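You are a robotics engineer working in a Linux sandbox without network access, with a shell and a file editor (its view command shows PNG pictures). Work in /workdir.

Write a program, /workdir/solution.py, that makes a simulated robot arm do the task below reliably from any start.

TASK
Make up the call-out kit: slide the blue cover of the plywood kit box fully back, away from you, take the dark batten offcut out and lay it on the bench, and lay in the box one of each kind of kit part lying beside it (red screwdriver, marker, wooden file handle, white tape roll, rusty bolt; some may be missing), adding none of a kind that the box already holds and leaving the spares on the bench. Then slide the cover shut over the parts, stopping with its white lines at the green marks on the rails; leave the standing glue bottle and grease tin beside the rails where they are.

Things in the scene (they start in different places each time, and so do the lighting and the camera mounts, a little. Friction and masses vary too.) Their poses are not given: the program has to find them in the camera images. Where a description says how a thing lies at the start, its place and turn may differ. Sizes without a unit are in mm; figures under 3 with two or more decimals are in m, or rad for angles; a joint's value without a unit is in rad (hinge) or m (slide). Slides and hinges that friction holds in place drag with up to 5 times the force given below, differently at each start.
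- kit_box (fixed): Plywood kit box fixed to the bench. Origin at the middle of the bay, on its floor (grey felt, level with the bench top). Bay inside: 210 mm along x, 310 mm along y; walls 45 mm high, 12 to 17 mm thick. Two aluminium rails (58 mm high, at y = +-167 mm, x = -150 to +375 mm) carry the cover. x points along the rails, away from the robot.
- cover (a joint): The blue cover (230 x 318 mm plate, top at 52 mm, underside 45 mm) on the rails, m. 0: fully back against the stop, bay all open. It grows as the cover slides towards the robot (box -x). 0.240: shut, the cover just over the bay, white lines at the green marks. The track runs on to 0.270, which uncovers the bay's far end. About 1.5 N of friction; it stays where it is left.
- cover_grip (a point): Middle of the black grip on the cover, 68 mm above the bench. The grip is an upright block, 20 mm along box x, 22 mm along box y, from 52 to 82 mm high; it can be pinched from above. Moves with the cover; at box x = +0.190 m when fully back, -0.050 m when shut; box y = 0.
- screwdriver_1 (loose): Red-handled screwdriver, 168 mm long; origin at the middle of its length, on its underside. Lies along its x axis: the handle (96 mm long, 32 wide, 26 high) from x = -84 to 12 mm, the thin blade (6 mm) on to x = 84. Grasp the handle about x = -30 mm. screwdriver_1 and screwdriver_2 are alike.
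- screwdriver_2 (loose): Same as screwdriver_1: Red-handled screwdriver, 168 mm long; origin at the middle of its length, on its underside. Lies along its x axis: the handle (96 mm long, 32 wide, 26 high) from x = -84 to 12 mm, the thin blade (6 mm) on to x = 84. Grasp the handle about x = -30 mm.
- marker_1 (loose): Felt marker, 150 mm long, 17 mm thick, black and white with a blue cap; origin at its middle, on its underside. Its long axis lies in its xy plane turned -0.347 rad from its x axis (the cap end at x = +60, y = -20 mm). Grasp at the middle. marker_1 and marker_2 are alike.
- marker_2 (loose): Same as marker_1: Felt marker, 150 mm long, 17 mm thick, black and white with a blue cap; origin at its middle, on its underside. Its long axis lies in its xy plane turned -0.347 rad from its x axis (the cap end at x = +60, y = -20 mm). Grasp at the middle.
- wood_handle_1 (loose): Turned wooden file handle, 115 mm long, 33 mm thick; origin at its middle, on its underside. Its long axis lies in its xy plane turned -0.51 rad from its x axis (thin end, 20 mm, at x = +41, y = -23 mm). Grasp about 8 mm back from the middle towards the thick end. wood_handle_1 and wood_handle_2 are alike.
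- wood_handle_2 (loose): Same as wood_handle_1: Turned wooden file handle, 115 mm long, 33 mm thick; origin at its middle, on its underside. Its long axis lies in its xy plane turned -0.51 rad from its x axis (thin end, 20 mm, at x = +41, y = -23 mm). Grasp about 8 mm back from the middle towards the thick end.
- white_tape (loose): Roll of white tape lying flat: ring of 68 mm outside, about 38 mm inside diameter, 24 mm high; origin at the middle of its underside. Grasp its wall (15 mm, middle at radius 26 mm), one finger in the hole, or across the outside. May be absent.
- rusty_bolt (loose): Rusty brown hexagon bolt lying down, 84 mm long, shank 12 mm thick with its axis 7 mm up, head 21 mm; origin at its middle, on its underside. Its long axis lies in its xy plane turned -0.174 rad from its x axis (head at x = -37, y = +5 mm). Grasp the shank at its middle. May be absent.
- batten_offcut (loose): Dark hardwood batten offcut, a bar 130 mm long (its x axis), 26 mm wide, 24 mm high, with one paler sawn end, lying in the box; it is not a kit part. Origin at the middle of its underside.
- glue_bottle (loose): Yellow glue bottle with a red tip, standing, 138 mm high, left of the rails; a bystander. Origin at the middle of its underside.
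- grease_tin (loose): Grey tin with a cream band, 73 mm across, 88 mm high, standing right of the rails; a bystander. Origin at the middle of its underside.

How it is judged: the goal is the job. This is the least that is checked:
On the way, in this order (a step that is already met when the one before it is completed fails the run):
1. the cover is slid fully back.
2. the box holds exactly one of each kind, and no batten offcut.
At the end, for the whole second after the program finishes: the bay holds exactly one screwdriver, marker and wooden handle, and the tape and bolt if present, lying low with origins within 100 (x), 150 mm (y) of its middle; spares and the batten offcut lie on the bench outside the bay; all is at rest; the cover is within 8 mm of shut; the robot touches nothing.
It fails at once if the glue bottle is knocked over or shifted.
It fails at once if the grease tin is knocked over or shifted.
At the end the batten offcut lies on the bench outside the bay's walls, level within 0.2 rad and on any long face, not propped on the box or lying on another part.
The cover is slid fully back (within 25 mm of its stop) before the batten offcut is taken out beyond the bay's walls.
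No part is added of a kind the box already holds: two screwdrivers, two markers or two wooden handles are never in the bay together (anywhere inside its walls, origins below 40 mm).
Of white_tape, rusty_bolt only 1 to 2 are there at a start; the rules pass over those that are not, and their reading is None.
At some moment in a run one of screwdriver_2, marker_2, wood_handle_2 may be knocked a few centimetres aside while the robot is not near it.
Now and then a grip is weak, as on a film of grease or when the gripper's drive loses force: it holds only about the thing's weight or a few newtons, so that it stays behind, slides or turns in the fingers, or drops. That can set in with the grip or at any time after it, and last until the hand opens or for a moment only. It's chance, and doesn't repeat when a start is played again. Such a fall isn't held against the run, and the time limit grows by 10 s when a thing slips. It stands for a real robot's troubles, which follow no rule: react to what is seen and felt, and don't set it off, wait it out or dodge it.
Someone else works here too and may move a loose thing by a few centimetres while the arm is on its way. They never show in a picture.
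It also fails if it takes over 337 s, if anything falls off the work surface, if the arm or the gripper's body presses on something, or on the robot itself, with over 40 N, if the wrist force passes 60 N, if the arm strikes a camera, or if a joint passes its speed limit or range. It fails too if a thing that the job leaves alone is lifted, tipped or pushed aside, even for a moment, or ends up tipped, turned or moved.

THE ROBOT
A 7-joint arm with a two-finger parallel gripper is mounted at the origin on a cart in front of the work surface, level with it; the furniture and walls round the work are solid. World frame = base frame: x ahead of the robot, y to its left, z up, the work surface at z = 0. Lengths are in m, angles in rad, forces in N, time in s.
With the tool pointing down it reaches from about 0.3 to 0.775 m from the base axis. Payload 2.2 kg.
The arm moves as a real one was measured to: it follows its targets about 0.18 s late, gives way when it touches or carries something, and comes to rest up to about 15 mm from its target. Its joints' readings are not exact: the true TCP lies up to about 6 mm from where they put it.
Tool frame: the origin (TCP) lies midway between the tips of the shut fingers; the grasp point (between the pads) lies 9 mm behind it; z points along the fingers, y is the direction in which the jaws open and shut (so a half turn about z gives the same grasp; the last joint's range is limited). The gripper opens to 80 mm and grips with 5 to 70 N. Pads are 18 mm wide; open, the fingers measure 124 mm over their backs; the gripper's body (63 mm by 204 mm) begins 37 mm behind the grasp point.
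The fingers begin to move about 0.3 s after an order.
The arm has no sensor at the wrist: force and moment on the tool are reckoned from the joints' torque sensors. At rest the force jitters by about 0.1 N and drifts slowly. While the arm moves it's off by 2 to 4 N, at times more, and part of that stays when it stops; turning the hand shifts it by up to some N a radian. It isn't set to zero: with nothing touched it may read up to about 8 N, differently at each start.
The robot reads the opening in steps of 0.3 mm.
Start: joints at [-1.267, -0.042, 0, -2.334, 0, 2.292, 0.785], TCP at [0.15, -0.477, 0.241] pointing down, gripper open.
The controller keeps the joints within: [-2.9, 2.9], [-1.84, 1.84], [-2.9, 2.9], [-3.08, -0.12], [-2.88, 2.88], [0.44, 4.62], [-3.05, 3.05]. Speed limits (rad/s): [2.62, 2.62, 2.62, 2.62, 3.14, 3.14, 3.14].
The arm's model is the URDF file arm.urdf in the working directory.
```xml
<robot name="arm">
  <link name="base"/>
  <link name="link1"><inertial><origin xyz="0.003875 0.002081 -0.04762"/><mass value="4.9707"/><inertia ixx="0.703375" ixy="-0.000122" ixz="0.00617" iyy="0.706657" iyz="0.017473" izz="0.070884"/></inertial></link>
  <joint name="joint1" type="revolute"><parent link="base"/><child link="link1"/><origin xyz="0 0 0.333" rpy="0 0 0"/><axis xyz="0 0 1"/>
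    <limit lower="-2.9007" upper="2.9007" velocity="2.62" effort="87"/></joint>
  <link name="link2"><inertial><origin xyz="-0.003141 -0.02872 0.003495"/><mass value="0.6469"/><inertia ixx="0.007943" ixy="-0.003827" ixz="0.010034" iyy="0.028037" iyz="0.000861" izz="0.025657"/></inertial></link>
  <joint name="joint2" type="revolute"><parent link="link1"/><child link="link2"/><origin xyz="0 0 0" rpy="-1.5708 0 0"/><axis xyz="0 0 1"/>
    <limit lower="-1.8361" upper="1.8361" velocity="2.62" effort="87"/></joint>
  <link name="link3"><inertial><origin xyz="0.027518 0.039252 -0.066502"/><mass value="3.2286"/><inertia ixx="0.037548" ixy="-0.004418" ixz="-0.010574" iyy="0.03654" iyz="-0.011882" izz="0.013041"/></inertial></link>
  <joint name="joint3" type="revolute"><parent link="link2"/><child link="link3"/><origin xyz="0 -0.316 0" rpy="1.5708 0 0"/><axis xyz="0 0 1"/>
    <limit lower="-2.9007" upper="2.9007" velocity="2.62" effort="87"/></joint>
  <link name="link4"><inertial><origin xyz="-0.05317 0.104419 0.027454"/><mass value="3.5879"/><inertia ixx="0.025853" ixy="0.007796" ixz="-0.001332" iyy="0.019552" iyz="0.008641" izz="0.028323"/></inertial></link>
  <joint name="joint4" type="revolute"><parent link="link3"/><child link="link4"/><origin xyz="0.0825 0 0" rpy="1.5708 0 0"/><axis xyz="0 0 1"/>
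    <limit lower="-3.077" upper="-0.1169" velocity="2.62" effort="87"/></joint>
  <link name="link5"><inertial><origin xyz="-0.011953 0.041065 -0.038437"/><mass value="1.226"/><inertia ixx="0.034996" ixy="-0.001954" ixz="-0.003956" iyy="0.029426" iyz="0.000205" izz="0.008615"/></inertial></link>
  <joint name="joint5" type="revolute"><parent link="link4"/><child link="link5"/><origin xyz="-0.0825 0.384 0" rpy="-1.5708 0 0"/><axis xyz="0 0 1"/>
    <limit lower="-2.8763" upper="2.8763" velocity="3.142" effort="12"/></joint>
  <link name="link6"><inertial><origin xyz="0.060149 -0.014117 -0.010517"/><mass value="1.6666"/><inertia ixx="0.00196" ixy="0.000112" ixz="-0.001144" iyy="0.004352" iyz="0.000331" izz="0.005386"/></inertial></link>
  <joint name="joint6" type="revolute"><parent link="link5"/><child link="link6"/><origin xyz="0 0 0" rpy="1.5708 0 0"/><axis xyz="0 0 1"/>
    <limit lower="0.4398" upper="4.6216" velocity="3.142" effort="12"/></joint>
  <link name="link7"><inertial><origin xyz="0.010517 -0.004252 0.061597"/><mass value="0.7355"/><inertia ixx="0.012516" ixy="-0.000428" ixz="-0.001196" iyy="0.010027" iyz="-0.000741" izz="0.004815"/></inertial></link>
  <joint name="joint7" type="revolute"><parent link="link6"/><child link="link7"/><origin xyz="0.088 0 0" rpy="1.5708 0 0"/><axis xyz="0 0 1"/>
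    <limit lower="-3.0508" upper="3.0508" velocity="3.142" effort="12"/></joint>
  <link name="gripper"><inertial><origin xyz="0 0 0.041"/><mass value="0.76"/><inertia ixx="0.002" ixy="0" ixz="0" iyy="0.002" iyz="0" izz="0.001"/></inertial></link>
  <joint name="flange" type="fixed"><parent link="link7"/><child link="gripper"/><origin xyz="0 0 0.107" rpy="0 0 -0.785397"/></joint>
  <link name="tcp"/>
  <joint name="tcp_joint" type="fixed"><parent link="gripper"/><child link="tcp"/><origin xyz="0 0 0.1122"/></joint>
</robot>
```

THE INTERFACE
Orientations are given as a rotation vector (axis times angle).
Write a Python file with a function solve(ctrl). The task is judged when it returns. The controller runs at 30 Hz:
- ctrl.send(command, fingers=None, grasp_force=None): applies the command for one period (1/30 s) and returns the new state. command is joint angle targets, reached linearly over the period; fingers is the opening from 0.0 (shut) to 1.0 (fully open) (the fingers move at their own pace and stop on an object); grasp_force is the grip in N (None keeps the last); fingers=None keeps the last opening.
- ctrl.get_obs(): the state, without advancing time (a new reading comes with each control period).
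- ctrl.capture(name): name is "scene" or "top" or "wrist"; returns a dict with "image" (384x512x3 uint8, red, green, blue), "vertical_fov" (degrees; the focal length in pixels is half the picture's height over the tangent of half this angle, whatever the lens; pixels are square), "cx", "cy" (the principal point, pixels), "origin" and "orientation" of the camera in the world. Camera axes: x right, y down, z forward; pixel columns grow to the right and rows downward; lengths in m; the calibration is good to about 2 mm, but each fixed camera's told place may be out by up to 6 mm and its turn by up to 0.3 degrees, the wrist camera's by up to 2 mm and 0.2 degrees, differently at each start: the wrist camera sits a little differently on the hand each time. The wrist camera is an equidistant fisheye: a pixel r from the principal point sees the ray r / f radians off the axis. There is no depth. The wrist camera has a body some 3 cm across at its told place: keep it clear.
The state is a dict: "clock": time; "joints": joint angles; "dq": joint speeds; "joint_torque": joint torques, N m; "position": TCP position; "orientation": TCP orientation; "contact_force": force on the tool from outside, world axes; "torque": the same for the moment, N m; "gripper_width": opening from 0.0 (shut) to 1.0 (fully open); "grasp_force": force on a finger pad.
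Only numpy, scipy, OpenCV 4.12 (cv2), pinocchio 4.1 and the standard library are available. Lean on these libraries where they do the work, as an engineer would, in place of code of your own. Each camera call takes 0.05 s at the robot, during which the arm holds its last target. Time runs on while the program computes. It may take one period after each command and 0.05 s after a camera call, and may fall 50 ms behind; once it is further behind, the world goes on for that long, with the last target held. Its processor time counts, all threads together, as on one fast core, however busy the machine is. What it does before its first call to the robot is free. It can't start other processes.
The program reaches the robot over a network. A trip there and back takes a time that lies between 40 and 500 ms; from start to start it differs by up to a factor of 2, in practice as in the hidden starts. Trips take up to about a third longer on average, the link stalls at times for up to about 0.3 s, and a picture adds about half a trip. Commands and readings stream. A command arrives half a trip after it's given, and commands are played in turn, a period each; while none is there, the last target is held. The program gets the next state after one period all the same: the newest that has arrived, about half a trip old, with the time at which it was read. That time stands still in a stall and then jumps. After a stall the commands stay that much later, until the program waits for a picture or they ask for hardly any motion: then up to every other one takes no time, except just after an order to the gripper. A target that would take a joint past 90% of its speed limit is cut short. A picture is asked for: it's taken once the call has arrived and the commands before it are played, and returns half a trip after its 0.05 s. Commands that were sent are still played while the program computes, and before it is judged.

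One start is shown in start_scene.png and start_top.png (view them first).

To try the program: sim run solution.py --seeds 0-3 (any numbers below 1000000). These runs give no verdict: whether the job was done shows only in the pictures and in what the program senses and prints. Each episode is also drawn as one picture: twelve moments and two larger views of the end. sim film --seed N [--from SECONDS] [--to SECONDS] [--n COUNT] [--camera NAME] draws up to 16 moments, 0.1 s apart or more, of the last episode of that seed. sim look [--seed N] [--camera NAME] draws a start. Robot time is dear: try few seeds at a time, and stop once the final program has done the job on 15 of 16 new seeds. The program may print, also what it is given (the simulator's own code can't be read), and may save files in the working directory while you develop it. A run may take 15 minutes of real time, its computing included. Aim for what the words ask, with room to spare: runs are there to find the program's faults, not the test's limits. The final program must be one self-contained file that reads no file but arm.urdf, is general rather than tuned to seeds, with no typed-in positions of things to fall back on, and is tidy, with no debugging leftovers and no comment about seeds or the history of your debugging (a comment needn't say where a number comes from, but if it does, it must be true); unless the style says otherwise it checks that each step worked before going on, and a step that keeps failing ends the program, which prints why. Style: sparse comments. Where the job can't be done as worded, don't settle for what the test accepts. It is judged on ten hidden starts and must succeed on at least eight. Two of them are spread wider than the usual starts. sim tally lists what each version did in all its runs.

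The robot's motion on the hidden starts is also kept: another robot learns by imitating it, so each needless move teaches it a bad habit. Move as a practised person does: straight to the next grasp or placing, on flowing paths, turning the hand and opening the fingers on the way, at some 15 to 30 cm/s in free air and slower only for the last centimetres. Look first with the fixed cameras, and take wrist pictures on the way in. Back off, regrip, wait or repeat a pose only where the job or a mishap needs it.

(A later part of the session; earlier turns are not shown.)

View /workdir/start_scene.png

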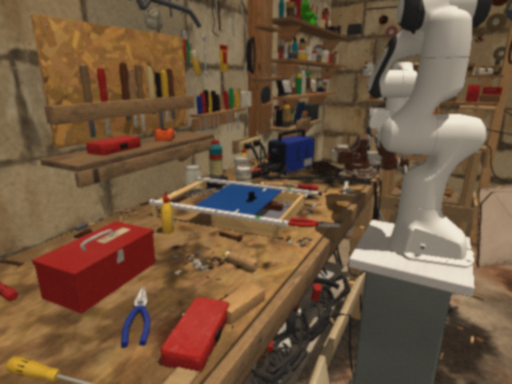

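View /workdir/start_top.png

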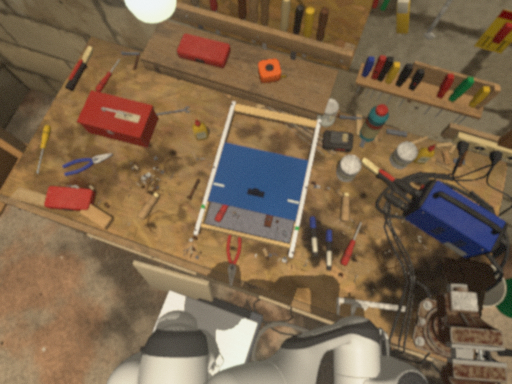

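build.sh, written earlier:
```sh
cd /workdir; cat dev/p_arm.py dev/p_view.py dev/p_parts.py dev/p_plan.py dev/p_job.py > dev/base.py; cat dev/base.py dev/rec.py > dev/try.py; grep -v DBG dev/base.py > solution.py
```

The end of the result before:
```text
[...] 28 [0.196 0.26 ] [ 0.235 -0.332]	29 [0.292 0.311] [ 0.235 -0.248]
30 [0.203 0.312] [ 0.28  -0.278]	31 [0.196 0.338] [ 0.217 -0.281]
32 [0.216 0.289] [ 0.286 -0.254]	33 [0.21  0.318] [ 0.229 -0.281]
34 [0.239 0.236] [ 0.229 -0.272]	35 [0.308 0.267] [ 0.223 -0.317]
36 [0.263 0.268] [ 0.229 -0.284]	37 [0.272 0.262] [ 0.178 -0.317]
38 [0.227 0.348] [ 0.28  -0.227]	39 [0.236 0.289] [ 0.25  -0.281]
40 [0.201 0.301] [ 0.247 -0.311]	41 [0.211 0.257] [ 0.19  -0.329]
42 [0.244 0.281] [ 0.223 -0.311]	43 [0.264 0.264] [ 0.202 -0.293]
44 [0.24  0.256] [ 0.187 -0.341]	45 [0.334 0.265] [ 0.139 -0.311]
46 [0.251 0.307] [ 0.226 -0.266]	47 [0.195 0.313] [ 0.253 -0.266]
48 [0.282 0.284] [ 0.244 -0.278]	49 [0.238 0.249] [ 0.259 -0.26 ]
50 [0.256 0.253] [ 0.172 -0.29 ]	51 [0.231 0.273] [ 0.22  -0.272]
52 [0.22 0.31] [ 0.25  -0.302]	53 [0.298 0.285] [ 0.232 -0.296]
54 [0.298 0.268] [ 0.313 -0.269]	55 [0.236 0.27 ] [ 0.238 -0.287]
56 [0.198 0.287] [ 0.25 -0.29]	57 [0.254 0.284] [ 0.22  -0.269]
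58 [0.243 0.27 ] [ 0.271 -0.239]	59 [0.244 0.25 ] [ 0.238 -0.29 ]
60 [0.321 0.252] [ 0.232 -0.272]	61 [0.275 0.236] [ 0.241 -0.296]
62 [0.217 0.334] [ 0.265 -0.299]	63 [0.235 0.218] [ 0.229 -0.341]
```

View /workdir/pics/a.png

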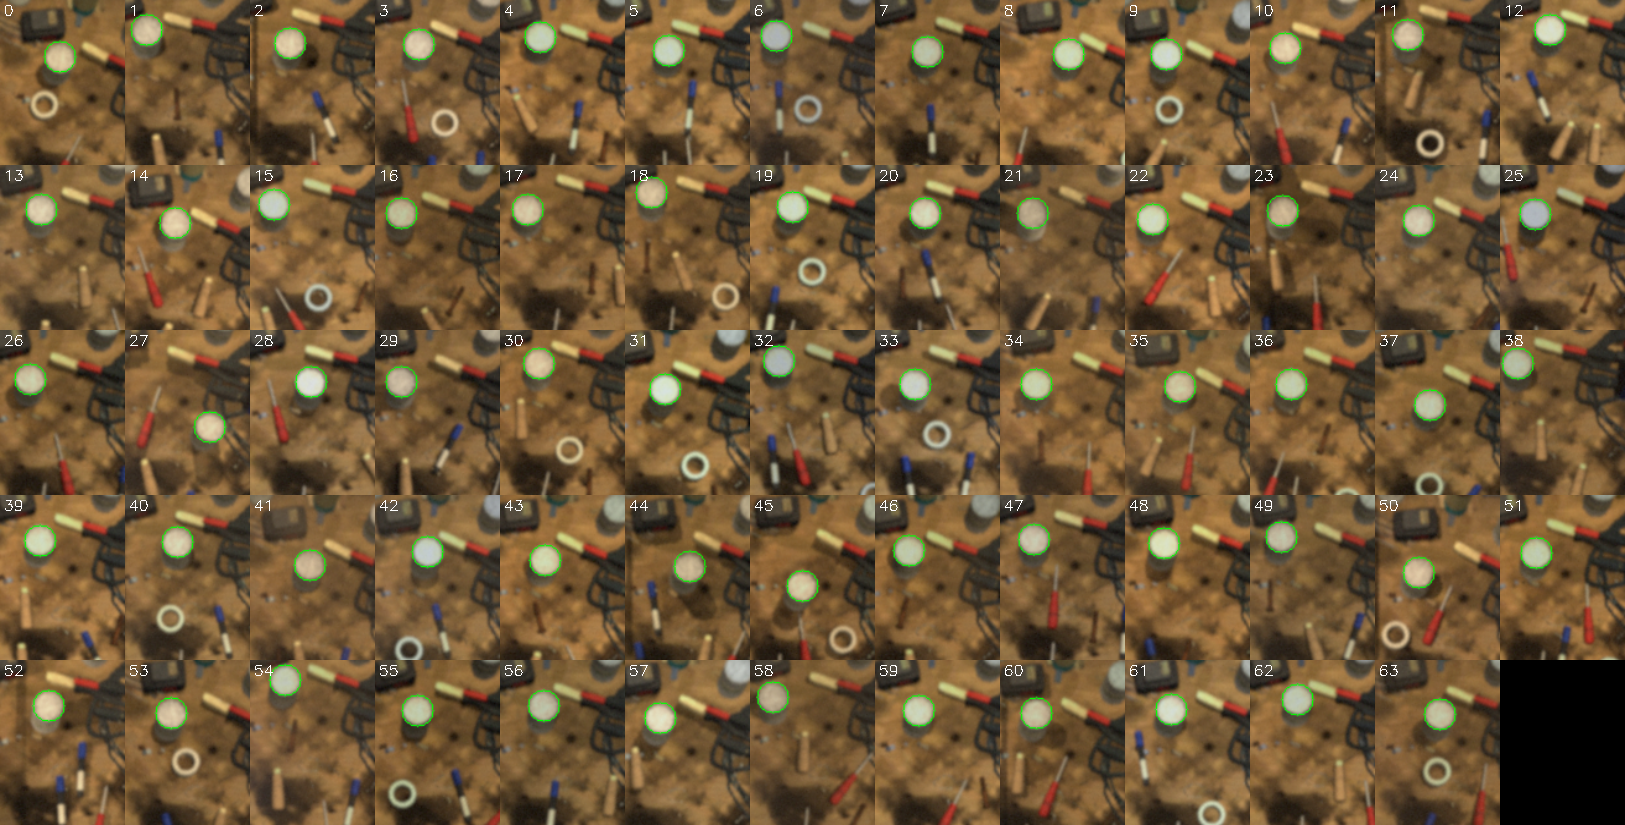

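```bash
cd /workdir && python3 dev/v15.py > /tmp/before.txt; PYTHONPATH=dev python3 - <<'E'
from sub import sub
sub('dev/p_plan.py',
("box.world([0.16, side * 0.335]), (0.2, 0.15), 0.003","box.world([0.17, side * 0.345]), (0.24, 0.16), 0.003"),
('''    def near_tall(self, xy):
        return clearance(np.float32([[[*xy, 0]]]), np.vstack([self.bystanders, self.bulky]), within=0.2)[0] < 0.14
''','''    def safe_height(self, start, end, least):
        """The height for the fingertips on the way between two places: more than least near anything tall."""
        way = np.float32([np.c_[np.linspace(start[:2], end[:2], 12), np.zeros(12)]])
        tall = clearance(way, np.vstack([self.bystanders, self.bulky]), within=0.2)[0] < 0.12
        return self.box.level + (0.17 if tall else least)
'''),
('''    return np.array([(*bottle.mean(axis=0), 0, 0, 0, 0.031, 0.14), (*xy.reshape(-1, 2)[match.argmax()], 0, 0, 0, 0.039, 0.09)])''',
'''    tin = xy.reshape(-1, 2)[match.argmax()]
    return np.array([(*bottle.mean(axis=0), 0, 0, 0, 0.031, 0.14), (*tin, 0, 0, 0, 0.039, 0.09)])'''),
)
sub('dev/p_job.py',
('''    def rise(self, way_out=(0, 0)):
        """The legs that take the hand up until it is clear of what stands near."""''','''    def rise(self, goal, way_out=(0, 0)):
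        """The legs that take the hand up until it is clear of what stands on the way to goal."""'''),
('''(at_height(pose, level + (HOVER if self.scene.near_tall(pose[:2]) else 0.115)), FAST)]''','''(at_height(pose, self.scene.safe_height(pose, goal, 0.115)), FAST)]'''),
("self.arm.move(self.rise() + [","self.arm.move(self.rise(xy) + ["),
("legs, way_out = self.rise(way_out), (0, 0)","legs, way_out = self.rise(pose, way_out), (0, 0)"),
("np.r_[via, box.level + 0.14, (arm","np.r_[via, scene.safe_height(via, via, 0.14), (arm"),
("            if not arm.move(legs + [(np.r_[pose[:2], box.level + 0.145, pose[3], 0], FAST)], lost):",
 "            legs.append((np.r_[pose[:2], scene.safe_height(pose, pose, 0.145), pose[3], 0], FAST))\n            if not arm.move(legs, lost):"),
("            cost, pose, opening = choose_place(hold)\n","            pose, opening = choose_place(hold)\n"),
("            _, pose, _ = choose_place(hold)\n","            pose, _ = choose_place(hold)\n"),
("cost {cost:.1f} {self.box.local(pose[:2])","{self.box.local(pose[:2])"),
('''        scene, tries = self.scene, dict.fromkeys(KIT, 0)
        while True:
            if not self.missing() and not (scene.of_kind(TAPE) or scene.of_kind(BOLT) or self.search(BOLT, TAPE)):
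                self.say("found neither tape nor bolt")
''','''        scene, tries, searched = self.scene, dict.fromkeys(KIT, 0), False
        while True:
            if not (self.missing() or scene.of_kind(TAPE) or scene.of_kind(BOLT) or searched or self.search(BOLT, TAPE)):
                searched = True
                self.say("found neither tape nor bolt")
'''),
)
sub('dev/p_plan.py',("as (cost, hand pose, opening).","as (hand pose, opening)."),("return cost.min(), poses[cost.argmin()], opening","return poses[cost.argmin()], opening"))
E
sh dev/build.sh; python3 dev/v15.py > /tmp/after.txt; python3 - <<'E'
import re,numpy as np
f=lambda p:np.array([[float(x) for x in re.findall(r'-?\d+\.?\d*',l)] for l in open(p)])
print(np.abs(f('/tmp/before.txt')-f('/tmp/after.txt')).max(0))
E
python3 dev/v14.py; grep -n "near_tall\|best_place\|place_in_bay\|place_on_bench" dev/p_*.py dev/fault.py
```

```text
[0.    0.001 0.001 0.002 0.002]
[0.68 0.68 0.69 0.71 0.72 0.73 0.73 0.76 0.76 0.76 0.77 0.77 0.77 0.77 0.78 0.78 0.78 0.78 0.79 0.79 0.79 0.8  0.8  0.8  0.81 0.82 0.82 0.82 0.83 0.83 0.83 0.84 0.84 0.84 0.84 0.84 0.84 0.85 0.85
 0.85 0.85 0.85 0.85 0.86 0.86 0.86 0.86 0.87 0.87 0.88 0.88 0.89 0.9  0.91 0.91 0.91 0.91 0.92 0.92 0.93 0.93 0.93 0.93 0.94]
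[0.62 0.63 0.68 0.68 0.68 0.69 0.69 0.7  0.7  0.71 0.71 0.72 0.72 0.72 0.72 0.73 0.73 0.73 0.73 0.73 0.74 0.74 0.74 0.76 0.76 0.76 0.77 0.77 0.77 0.77 0.77 0.78 0.78 0.78 0.78 0.79 0.79 0.79 0.79
 0.79 0.8  0.8  0.8  0.81 0.81 0.81 0.82 0.82 0.83 0.83 0.83 0.83 0.83 0.84 0.84 0.84 0.84 0.85 0.85 0.85 0.86 0.87 0.9  0.91]
[0.53 0.54 0.55 0.55 0.55 0.55 0.56 0.56 0.56 0.56 0.57 0.57 0.57 0.57 0.57 0.57 0.57 0.57 0.58 0.58 0.58 0.58 0.59 0.59 0.59 0.59 0.59 0.59 0.59 0.59 0.59 0.6  0.6  0.6  0.6  0.6  0.6  0.6  0.61
 0.61 0.61 0.61 0.61 0.62 0.62 0.62 0.62 0.62 0.62 0.62 0.62 0.62 0.63 0.63 0.63 0.63 0.64 0.64 0.64 0.65 0.65 0.66 0.67 0.74]
[0.   0.2  0.21 0.21 0.22 0.22 0.23 0.23 0.23 0.24 0.25 0.27 0.35 0.49 0.56 0.59 0.63 0.65 0.67 0.69 0.69 0.7  0.7  0.7  0.7  0.72 0.73 0.74 0.74 0.74 0.75 0.76 0.78 0.79 0.79 0.8  0.81 0.81 0.81
 0.81 0.81 0.82 0.82 0.83 0.83 0.83 0.84 0.84 0.84 0.84 0.84 0.85 0.85 0.85 0.86 0.86 0.86 0.86 0.87 0.87 0.87 0.87 0.88 0.9 ]
[0.   0.   0.   0.   0.   0.   0.   0.   0.   0.   0.   0.   0.   0.   0.   0.   0.   0.   0.   0.   0.   0.   0.   0.   0.   0.   0.   0.   0.   0.   0.   0.   0.   0.   0.   0.2  0.21 0.21 0.21
 0.21 0.22 0.22 0.22 0.22 0.23 0.23 0.24 0.25 0.25 0.25 0.27 0.29 0.3  0.3  0.31 0.33 0.33 0.34 0.35 0.38 0.38 0.39 0.41 0.44]
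[0.33 0.38 0.49 0.5  0.51 0.52 0.52 0.54 0.55 0.56 0.56 0.56 0.57 0.58 0.58 0.59 0.6  0.61 0.63 0.84 0.92 0.93 0.94 0.94 0.94 0.94 0.94 0.95 0.95 0.96 0.96 0.97 0.97 0.97 0.97 0.97 0.97 0.97 0.97
 0.98 0.98 0.98 0.98 0.98 0.98 0.98 0.98 0.98 0.98 0.98 0.98 0.98 0.98 0.98 0.98 0.98 0.98 0.98 0.98 0.98 0.98 0.98 0.99 0.99]
[ 0.69  0.24  0.59 -0.43] [ 0.79  0.34  0.77 -0.24]
dev/p_job.py:301:        return self.carry(hold, lambda held: self.scene.place_on_bench(held, self.top, start, then))
dev/p_job.py:306:                return self.scene.place_on_bench(held, self.top, self.box.xy, self.box.xy)
dev/p_job.py:307:            return self.scene.place_in_bay(held, self.side)
dev/p_plan.py:269:    def best_place(self, hold, xy, yaw, cost, gap):
dev/p_plan.py:286:    def place_in_bay(self, hold, side):
dev/p_plan.py:295:        return self.best_place(hold, self.box.world(np.c_[x, y]), self.box.yaw + twist, cost + 1.5 * np.abs(twist), 0.02)
dev/p_plan.py:297:    def place_on_bench(self, hold, top, start, then):
dev/p_plan.py:304:        return self.best_place(hold, xy, np.full(len(xy), self.box.yaw), 12 * way - 8 * bare, 0.05)
```

```bash
cd /workdir && python3 -m pyflakes solution.py; python3 - <<'E'
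import re,collections,ast
s=open('solution.py').read()
c=collections.Counter(re.findall(r'[A-Za-z_]\w*',s))
t=ast.parse(s)
names={n.name for n in ast.walk(t) if isinstance(n,(ast.FunctionDef,ast.ClassDef))}|{n.id for n in ast.walk(t) if isinstance(n,ast.Name) and isinstance(n.ctx,ast.Store)}|{n.attr for n in ast.walk(t) if isinstance(n,ast.Attribute) and isinstance(n.ctx,ast.Store)}
print([n for n in names if c[n]<2])
for f in ast.walk(t):
    if isinstance(f,ast.FunctionDef):
        st={n.id for n in ast.walk(f) if isinstance(n,ast.Name) and isinstance(n.ctx,ast.Store)}|{a.arg for a in f.args.args}
        ld={n.id for n in ast.walk(f) if isinstance(n,ast.Name) and isinstance(n.ctx,ast.Load)}
        if st-ld-{'_','self'}: print(f.name,st-ld-{'_','self'})
        if not re.search(r'[.\s(\[,]'+f.name+r'\b(?<!def '+f.name+')',s): print('unused',f.name)
print([ (i+1,len(l)) for i,l in enumerate(s.splitlines()) if len(l)>120])
E
grep -n "\.grip(" solution.py; grep -n "#" solution.py
```

```text
[]
unused __init__
unused __init__
unused __init__
unused __init__
unused __init__
unused __init__
lost {'gripped'}
[(409, 131), (490, 123), (604, 126), (884, 128), (921, 121), (1295, 122), (1300, 121)]
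41:# ---------------------------------------------------------------- arm
42:# A hand pose is (x, y, z, yaw, lean); lean tips the hand about its own x axis.
54:    # Spring, damper and friction model of the arm's servo, used as feed-forward.
79:        self.aim = np.zeros(3)  # correction to the wrist camera's told place
172:# ---------------------------------------------------------------- pictures
227:# ---------------------------------------------------------------- box
255:    level: float = 0.0  # height of the bench top in the arm's own readings
330:# ---------------------------------------------------------------- parts
349:        self.enough = enough  # least score that counts, from the top camera and from the wrist camera
350:        self.depth = np.array(depth) / 1000  # fingertip heights to grasp at, the best first
448:    score: float = 0.0  # of the latest sighting; 0 for a part laid down and not seen since
642:    match[np.linalg.norm(xy, axis=-1) > 0.92] = 0  # far out of the arm's way
664:# ---------------------------------------------------------------- choosing hand poses
666:BENCH_X, BENCH_Y = (0.36, 0.62), 0.45  # where a part may be laid: on the bench and within easy reach
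707:    pose: np.ndarray  # of the hand at the grasp
708:    offset: float  # of the fingers along the part
709:    twist: float  # part's yaw less the hand's
710:    depth: float  # of the fingertips above the part's underside
731:        self.misses = []  # hand poses at which a grasp has failed
733:        self.present = set(PAIRED)  # kinds known for sure to be about
734:        self.fresh = []  # the parts seen well in the latest wrist picture
815:            # Nothing leaves the bay by itself, so a part once seen there is never written off.
874:        # Closing askew turns the part into line; it is a way out where the hand has no room square on.
933:# ---------------------------------------------------------------- the job
965:    # -- looking
1025:    # -- moving
1056:    # -- cover
1101:            # The fixed grip centres the hand, which shows how far the camera's aim was out sideways.
1138:    # -- parts
1195:                # Round the corner of the cover, so that nothing can drop on it.
```

```bash
cd /workdir && PYTHONPATH=dev python3 - <<'E'
from sub import sub
sub('dev/p_view.py',('''    def grip(self, cover=None):
        return self.world([GRIP_BACK - (self.cover if cover is None else cover), 0])

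''',''),
('''def is_white_line(colour):
    red = colour[..., 0] / (colour[..., 2] + 5)
    return (red > (np.median(red) + 1) / 2) & (colour[..., 0] > 1.5 * np.median(colour[..., 0]))
''','''def is_white_line(colour):
    red = colour[..., 0] / (colour[..., 2] + 5)
    on_cover = cv2.morphologyEx(np.uint8(is_blue(colour)), cv2.MORPH_CLOSE, np.ones((19, 1))) > 0
    return on_cover & (red > (np.median(red) + 1) / 2) & (colour[..., 0] > 1.5 * np.median(colour[..., 0]))
'''),
("COVER_TOP, self._line_test)","COVER_TOP, is_white_line)"),
('''
    @staticmethod
    def _line_test(colour):
        blue = is_blue(colour).astype(np.uint8)
        return is_white_line(colour) & (cv2.morphologyEx(blue, cv2.MORPH_CLOSE, np.ones((19, 1))) > 0)
''',''))
sub('dev/p_parts.py',
('''grid([45, 48, 51], [-10, 10])]), np.repeat([0, np.pi / 2], [8, 6]), 0),''','''grid([45, 48, 51], [-10, 10])]),
         np.repeat([0, np.pi / 2], [8, 6]), 0),'''),
('''        return {"seen": self.seen, "along"''','''        return {"seen": self.seen, "along"'''),
('''        self.anchors["ring"] = cv2.filter2D(maps["along"], -1, radial.real) + cv2.filter2D(maps["across"], -1, radial.imag)''',
'''        self.anchors["ring"] = (cv2.filter2D(maps["along"], -1, radial.real)
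                                + cv2.filter2D(maps["across"], -1, radial.imag))'''),
('''for hop, swing in ((3, 0.04), (2, 0.03), (0, 0.02), (3, 0.04), (2, 0.03), (0, 0.02), (1, 0.02), (1, 0.02), (1, 0.01)):''',
'''for hop, swing in 2 * [(3, 0.04), (2, 0.03), (0, 0.02)] + [(1, 0.02), (1, 0.02), (1, 0.01)]:'''))
sub('dev/p_plan.py',
('''                swung = xy[:, None] + turn(kind.outline / 1000 - np.c_[offset, 0 * offset][:, None], (part.yaw + skew)[:, None])
''','''                about_grasp = kind.outline / 1000 - np.c_[offset, 0 * offset][:, None]
                swung = xy[:, None] + turn(about_grasp, (part.yaw + skew)[:, None])
'''),
('''        return self.best_place(hold, self.box.world(np.c_[x, y]), self.box.yaw + twist, cost + 1.5 * np.abs(twist), 0.02)''',
'''        cost += 1.5 * np.abs(twist)
        return self.best_place(hold, self.box.world(np.c_[x, y]), self.box.yaw + twist, cost, 0.02)'''))
sub('dev/p_job.py',
('''            + 8 * np.linalg.norm(part.xy - self.box.xy) + 30 * max(0.75 - part.score, 0) + 4 * (part.kind not in PAIRED)))''',
'''            + 8 * np.linalg.norm(part.xy - self.box.xy) + 30 * max(0.75 - part.score, 0)
            + 4 * (part.kind not in PAIRED)))'''),
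('''            if not (self.missing() or scene.of_kind(TAPE) or scene.of_kind(BOLT) or searched or self.search(BOLT, TAPE)):
                searched = True
                self.say("found neither tape nor bolt")
''','''            if not (self.missing() or scene.of_kind(TAPE) or scene.of_kind(BOLT) or searched):
                searched = True
                if not self.search(BOLT, TAPE):
                    self.say("found neither tape nor bolt")
'''))
E
sh dev/build.sh; python3 -m py_compile solution.py && sim run solution.py --seeds 100-103
```

```text
seed 100: ran (68.08 s, 2.04 s of it while the program computed)
  peaks (forces smoothed over 0.04 s; joint_speed as a share of its limit): {'wrist_N': 5.93, 'joint_speed': 0.46}; upsets: ['wood_handle_2 knocked at 6.8 s']
  printed:
       0.2 s  on the bench: tape, marker, handle, handle, screwdriver, screwdriver, bolt
       9.7 s  the cover is back, 1 mm from its stop
       9.7 s  in the box: marker
      55.6 s  looking for the bolt
      59.9 s  in the box: marker, screwdriver, handle, tape, bolt
      66.7 s  the cover is shut (lines -0.1 mm from the marks)
      66.7 s  the kit is made up
seed 101: ran (59.32 s, 1.76 s of it while the program computed)
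  peaks (forces smoothed over 0.04 s; joint_speed as a share of its limit): {'wrist_N': 5.97, 'joint_speed': 0.5}; upsets: ['screwdriver_2 knocked at 25.5 s']
  printed:
       0.4 s  on the bench: marker, marker, bolt, handle, handle, screwdriver
      10.1 s  the cover is back, 0 mm from its stop
      10.1 s  in the box: screwdriver
      50.7 s  in the box: screwdriver, handle, marker, bolt
      57.9 s  the cover is shut (lines +2.0 mm from the marks)
      57.9 s  the kit is made up
seed 102: ran (54.08 s, 1.33 s of it while the program computed)
  peaks (forces smoothed over 0.04 s; joint_speed as a share of its limit): {'wrist_N': 6.95, 'joint_speed': 0.3}; upsets: ['screwdriver_2 was moved 26 mm at 6.3 s', 'marker_2 knocked at 9.1 s']
  printed:
       0.2 s  on the bench: marker, handle, screwdriver, bolt, screwdriver
       9.9 s  the cover is back, 0 mm from its stop
       9.9 s  in the box: handle
      45.8 s  in the box: handle, marker, screwdriver, bolt
      52.7 s  the cover is shut (lines -1.9 mm from the marks)
      52.7 s  the kit is made up
seed 103: ran (63.94 s, 1.8 s of it while the program computed)
  peaks (forces smoothed over 0.04 s; joint_speed as a share of its limit): {'wrist_N': 10.45, 'joint_speed': 0.51}; upsets: ['marker_2 knocked at 19.6 s', 'screwdriver_2 was moved 18 mm at 36.6 s']
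  printed:
       0.2 s  on the bench: tape, marker, handle, marker, handle, screwdriver, bolt
      19.2 s  the cover is back, 0 mm from its stop
      19.2 s  in the box: screwdriver
      55.6 s  in the box: screwdriver, marker, handle, tape
      62.5 s  the cover is shut (lines +2.2 mm from the marks)
      62.5 s  the kit is made up
seed 100 drawn, picture: /workdir/pics/film_114_100.png
seed 101 drawn, picture: /workdir/pics/film_114_101.png
seed 102 drawn, picture: /workdir/pics/film_114_102.png
seed 103 drawn, picture: /workdir/pics/film_114_103.png
4 run
```

View /workdir/pics/film_114_103.png

View /workdir/pics/film_114_100.png

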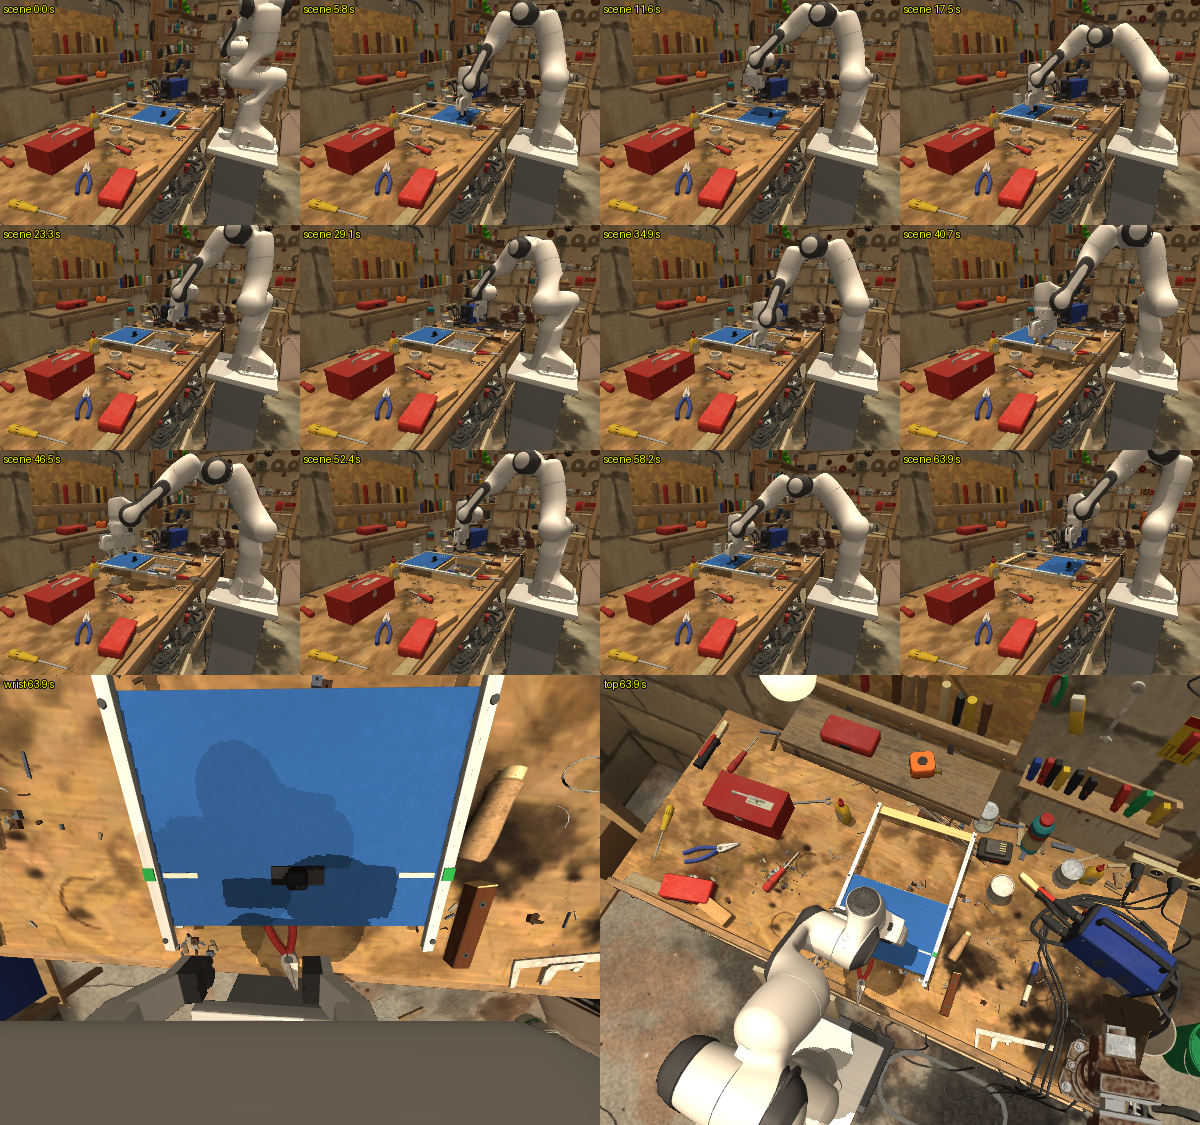

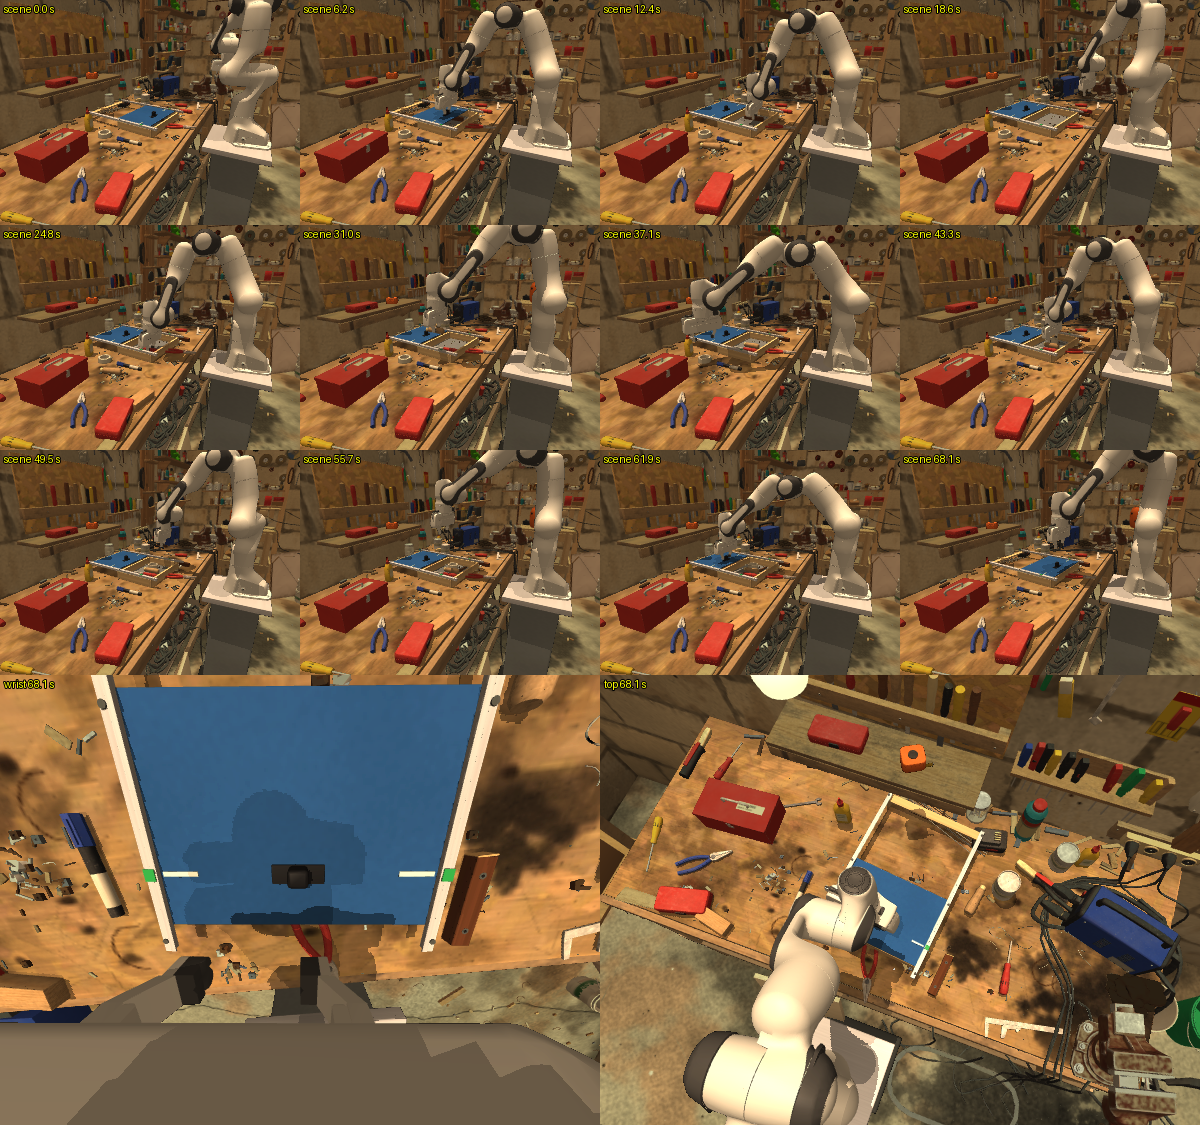

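```bash
cd /workdir && sim film --seed 103 --from 3 --to 12 --n 16 --camera wrist; sim film --seed 100 --from 50 --to 60 --n 12 --camera wrist; ls -t pics | head -3
```

```text
picture: /workdir/pics/part_3_103.png
picture: /workdir/pics/part_4_100.png
part_4_100.png
part_3_103.png
film_114_103.png
```

View /workdir/pics/part_3_103.png

View /workdir/pics/part_4_100.png

```bash
cd /workdir && sim run dev/try.py --seeds 100,103; cat dev/show.py dev/tr.py
```

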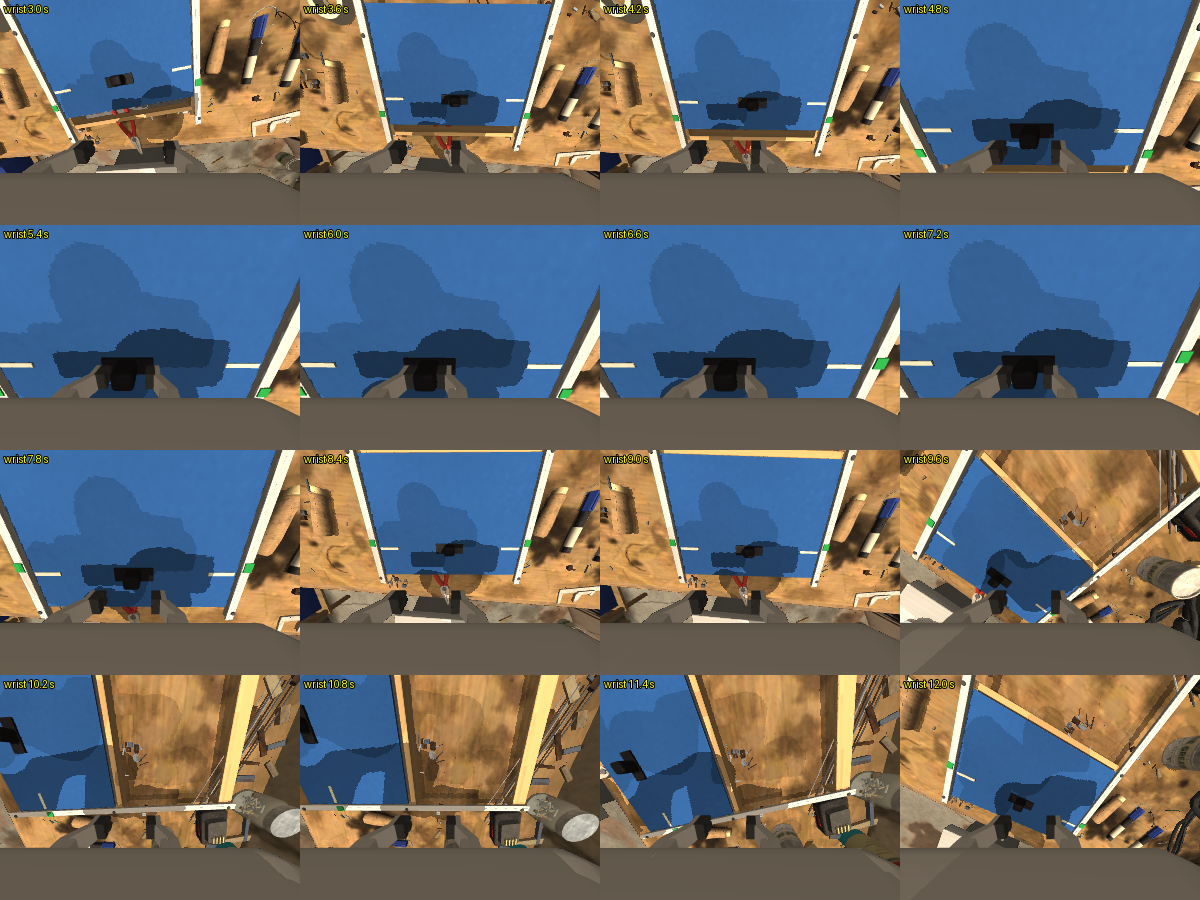

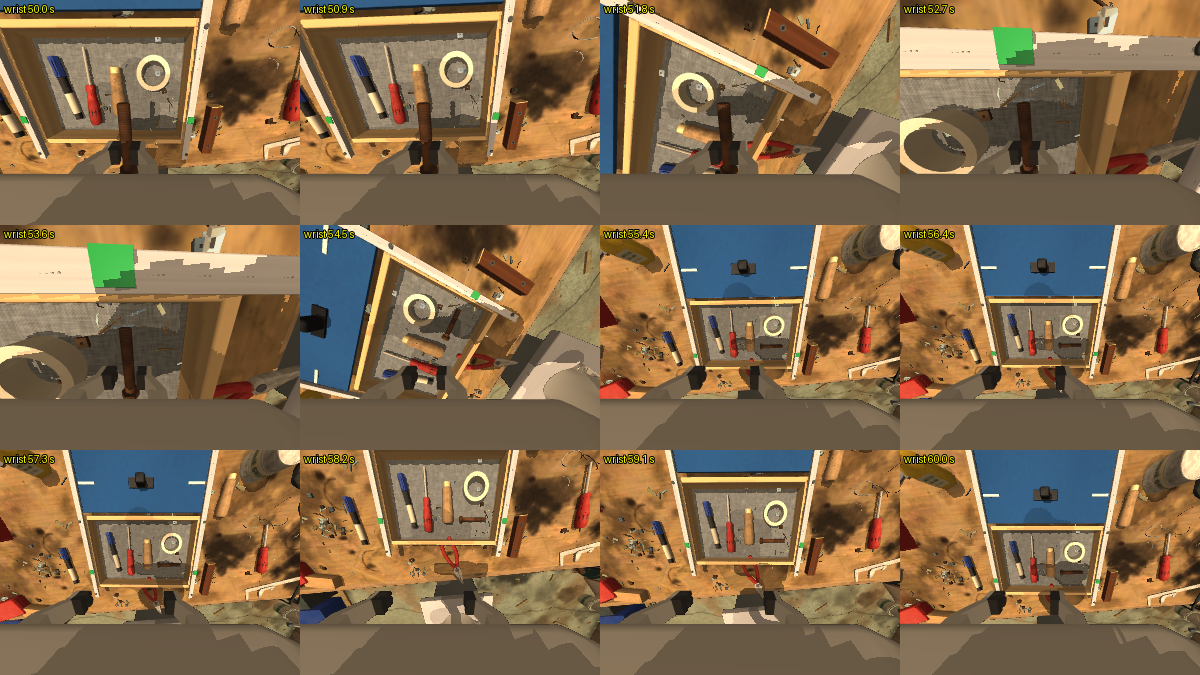

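```text
seed 100: ran (68.32 s, 2.32 s of it while the program computed)
  peaks (forces smoothed over 0.04 s; joint_speed as a share of its limit): {'wrist_N': 5.82, 'joint_speed': 0.52}; upsets: ['wood_handle_2 knocked at 6.8 s']
  printed:
       0.2 s  on the bench: tape, marker, handle, handle, screwdriver, screwdriver, bolt
       7.8 s  DBG aim [0.0004 0.0031 0.    ] level 0.0026 drag 2.2 0.2091 of 0.2168
       9.7 s  the cover is back, 1 mm from its stop
       9.7 s  in the box: marker
       9.7 s  DBG pick batten 0.98 cost 0.9 [ 0.51  -0.056  0.015  0.025 -0.08 ] 0.000
      14.5 s  DBG place batten [-0.1  -0.24] [ 0.016 -0.127  0.08 ] w 0.0257 ma0.91
      18.0 s  DBG pick screwdriver 0.94 cost 0.1 [ 0.368 -0.284  0.013 -0.169  0.   ] -0.035
      22.8 s  DBG place screwdriver [-0.035  0.05 ] [ 0.014 -0.127  0.   ] w 0.0238 ma0.91
      27.1 s  DBG pick handle 0.81 cost 0.4 [0.529 0.374 0.015 0.169 0.   ] -0.008
      32.1 s  DBG place handle [-0.008 -0.01 ] [ 0.016 -0.127  0.   ] w 0.0305 ma0.82 sc0.00
      36.4 s  DBG pick tape 0.97 cost 0.6 [ 0.65   0.281  0.016 -0.519  0.   ] 0.000
      41.7 s  DBG place tape [ 0.04 -0.09] [ 0.017 -0.127 -0.08 ] w 0.0663 ma0.92 sc0.00 ha0.00
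      45.9 s  DBG pick bolt 0.89 cost 0.2 [ 0.549 -0.319  0.006  0.035  0.   ] -0.006
      50.4 s  DBG place bolt [-0.04  -0.096] [0.007 1.444 0.08 ] w 0.0110 ma0.83 sc0.93 ha0.00 ta0.95
      55.7 s  looking for the bolt
      60.0 s  in the box: marker, screwdriver, handle, tape, bolt
      65.5 s  DBG aim [0.0004 0.0031 0.    ] level 0.0040 drag 2.0 0.2268 of -0.2386
      66.9 s  the cover is shut (lines -0.4 mm from the marks)
      66.9 s  the kit is made up
    tag 9548
seed 103: ran (63.78 s, 1.42 s of it while the program computed)
  peaks (forces smoothed over 0.04 s; joint_speed as a share of its limit): {'wrist_N': 10.38, 'joint_speed': 0.51}; upsets: ['marker_2 knocked at 19.6 s', 'screwdriver_2 was moved 18 mm at 36.2 s']
  printed:
       0.2 s  on the bench: tape, marker, handle, marker, handle, screwdriver, bolt
       6.8 s  DBG aim [-0.0002  0.0025  0.    ] level 0.0009 drag 4.0 0.0157 of -0.0495
      17.1 s  DBG aim [-0.0002  0.0025  0.    ] level 0.0032 drag 4.9 0.2407 of 0.2531
      19.2 s  the cover is back, 0 mm from its stop
      19.2 s  in the box: screwdriver
      19.2 s  DBG pick batten 0.98 cost 0.2 [ 0.488 -0.04   0.014 -0.075  0.   ] 0.000
      24.2 s  DBG place batten [-0.14 -0.25] [0.015 0.07  0.08 ] w 0.0257 sc0.91
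      27.8 s  DBG pick marker 0.93 cost 0.1 [ 0.503 -0.34   0.007 -0.02   0.   ] 0.000
      32.7 s  DBG place marker [-0.    0.04] [0.008 0.07  0.   ] w 0.0160 sc0.91
      37.0 s  DBG pick handle 0.84 cost 0.3 [ 0.469  0.29   0.014 -0.145  0.   ] -0.008
      41.6 s  DBG place handle [-0.008 -0.01 ] [0.015 0.07  0.   ] w 0.0307 sc0.83 ma0.00
      46.2 s  DBG pick tape 0.85 cost 1.3 [ 0.64   0.25   0.015 -0.322 -0.08 ] 0.000
      51.5 s  DBG place tape [ 0.04 -0.09] [ 0.016  0.07  -0.08 ] w 0.0663 sc0.83 ma0.00 ha0.00
      55.4 s  in the box: screwdriver, marker, handle, tape
      60.9 s  DBG aim [-0.0002  0.0025  0.    ] level 0.0033 drag 5.1 0.2291 of -0.2400
      62.4 s  the cover is shut (lines +1.2 mm from the marks)
      62.4 s  the kit is made up
    tag 9778
seed 100 drawn, picture: /workdir/pics/film_116_100.png
seed 103 drawn, picture: /workdir/pics/film_116_103.png
2 run
from lib import *
from base import *
import sys
def draw(v,parts,sc=1):
    im=cv2.resize(v.image,None,fx=sc,fy=sc,interpolation=cv2.INTER_CUBIC)
    for p in parts:
        k=p.kind; pts=p.outline(); uv=(v.project(np.c_[pts,np.full(len(pts),k.seen_at+.003*v.wrist)])+.5)*sc-.5
        ok=p.score>k.enough[v.wrist]; c=(0,255,0) if ok else (255,0,255)
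        for u in uv: cv2.circle(im,tuple(np.rint(u).astype(int)),1,c,-1)
        cv2.putText(im,'%s%.2f'%(k.name[:2],p.score),tuple(uv.max(0).astype(int)-[15,-8]),0,.45,(0,255,255) if ok else c,1,cv2.LINE_AA)
    return im
def load(tag):
    log,pics=pickle.load(open(f'data/run_{tag}.pkl','rb')); t=View(pics[0][1]); b=Box.find(t); b.refine(t)
    vs=[View(p[1],p[2]) for p in pics if p[0]=='wrist']; ts=[p[2]['clock'] for p in pics if p[0]=='wrist']
    b.refine(vs[0]); b.cover=0; return log,vs,ts,b
if __name__=='__main__':
  ims=[]
  for a in sys.argv[1:]:
    tag,_,sel=a.partition(':'); log,vs,ts,b=load(tag)
    for i in (map(int,sel.split(',')) if sel else range(1,len(vs))):
        v=vs[i]; P=Plan(v,b,v.tcp[:2],(.2,.24)); im=draw(v,distinct(p for k in KINDS for p in P.find(k,.45)))
        cv2.putText(im,f'{tag} {i} t={ts[i]:.1f}',(5,375),0,.6,(255,255,255),2); ims.append(im)
  ims+=[ims[0]*0]*(-len(ims)%4)
  save('pics/a.png',np.vstack([np.hstack(ims[i:i+4]) for i in range(0,len(ims),4)]))
from lib import *
from base import *
import sys
log,pics=pickle.load(open(f'data/run_{sys.argv[1]}.pkl','rb')); a,b=map(float,sys.argv[2:4])
M=pin.buildModelFromUrdf('arm.urdf');D=M.createData();F=M.getFrameId('tcp')
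def fk(q): pin.framesForwardKinematics(M,D,q); return D.oMf[F].translation.copy()
L=[l for l in log if a<l[3]['clock']<b]; t=np.array([l[3]['clock'] for l in L]); P=np.array([l[3]['position'] for l in L]); R=np.array([fk(l[1]) for l in L])
f=np.array([l[3]['contact_force'] for l in L])
plot('pics/a.png',[('x',[(t,P[:,0]),(t,R[:,0])]),('y',[(t,P[:,1]),(t,R[:,1])]),('z',[(t,P[:,2]),(t,R[:,2])]),('w',[(t,[l[3]['gripper_width']*80 for l in L]),(t,[l[2]*80 for l in L]),(t,[l[3]['grasp_force'] for l in L])]),('f',[(t,f[:,i]) for i in range(3)]),('dq',[(t,[np.linalg.norm(pin.computeFrameJacobian(M,D,l[3]['joints'],F,pin.LOCAL_WORLD_ALIGNED)[:3]@l[3]['dq']) for l in L])])])
```

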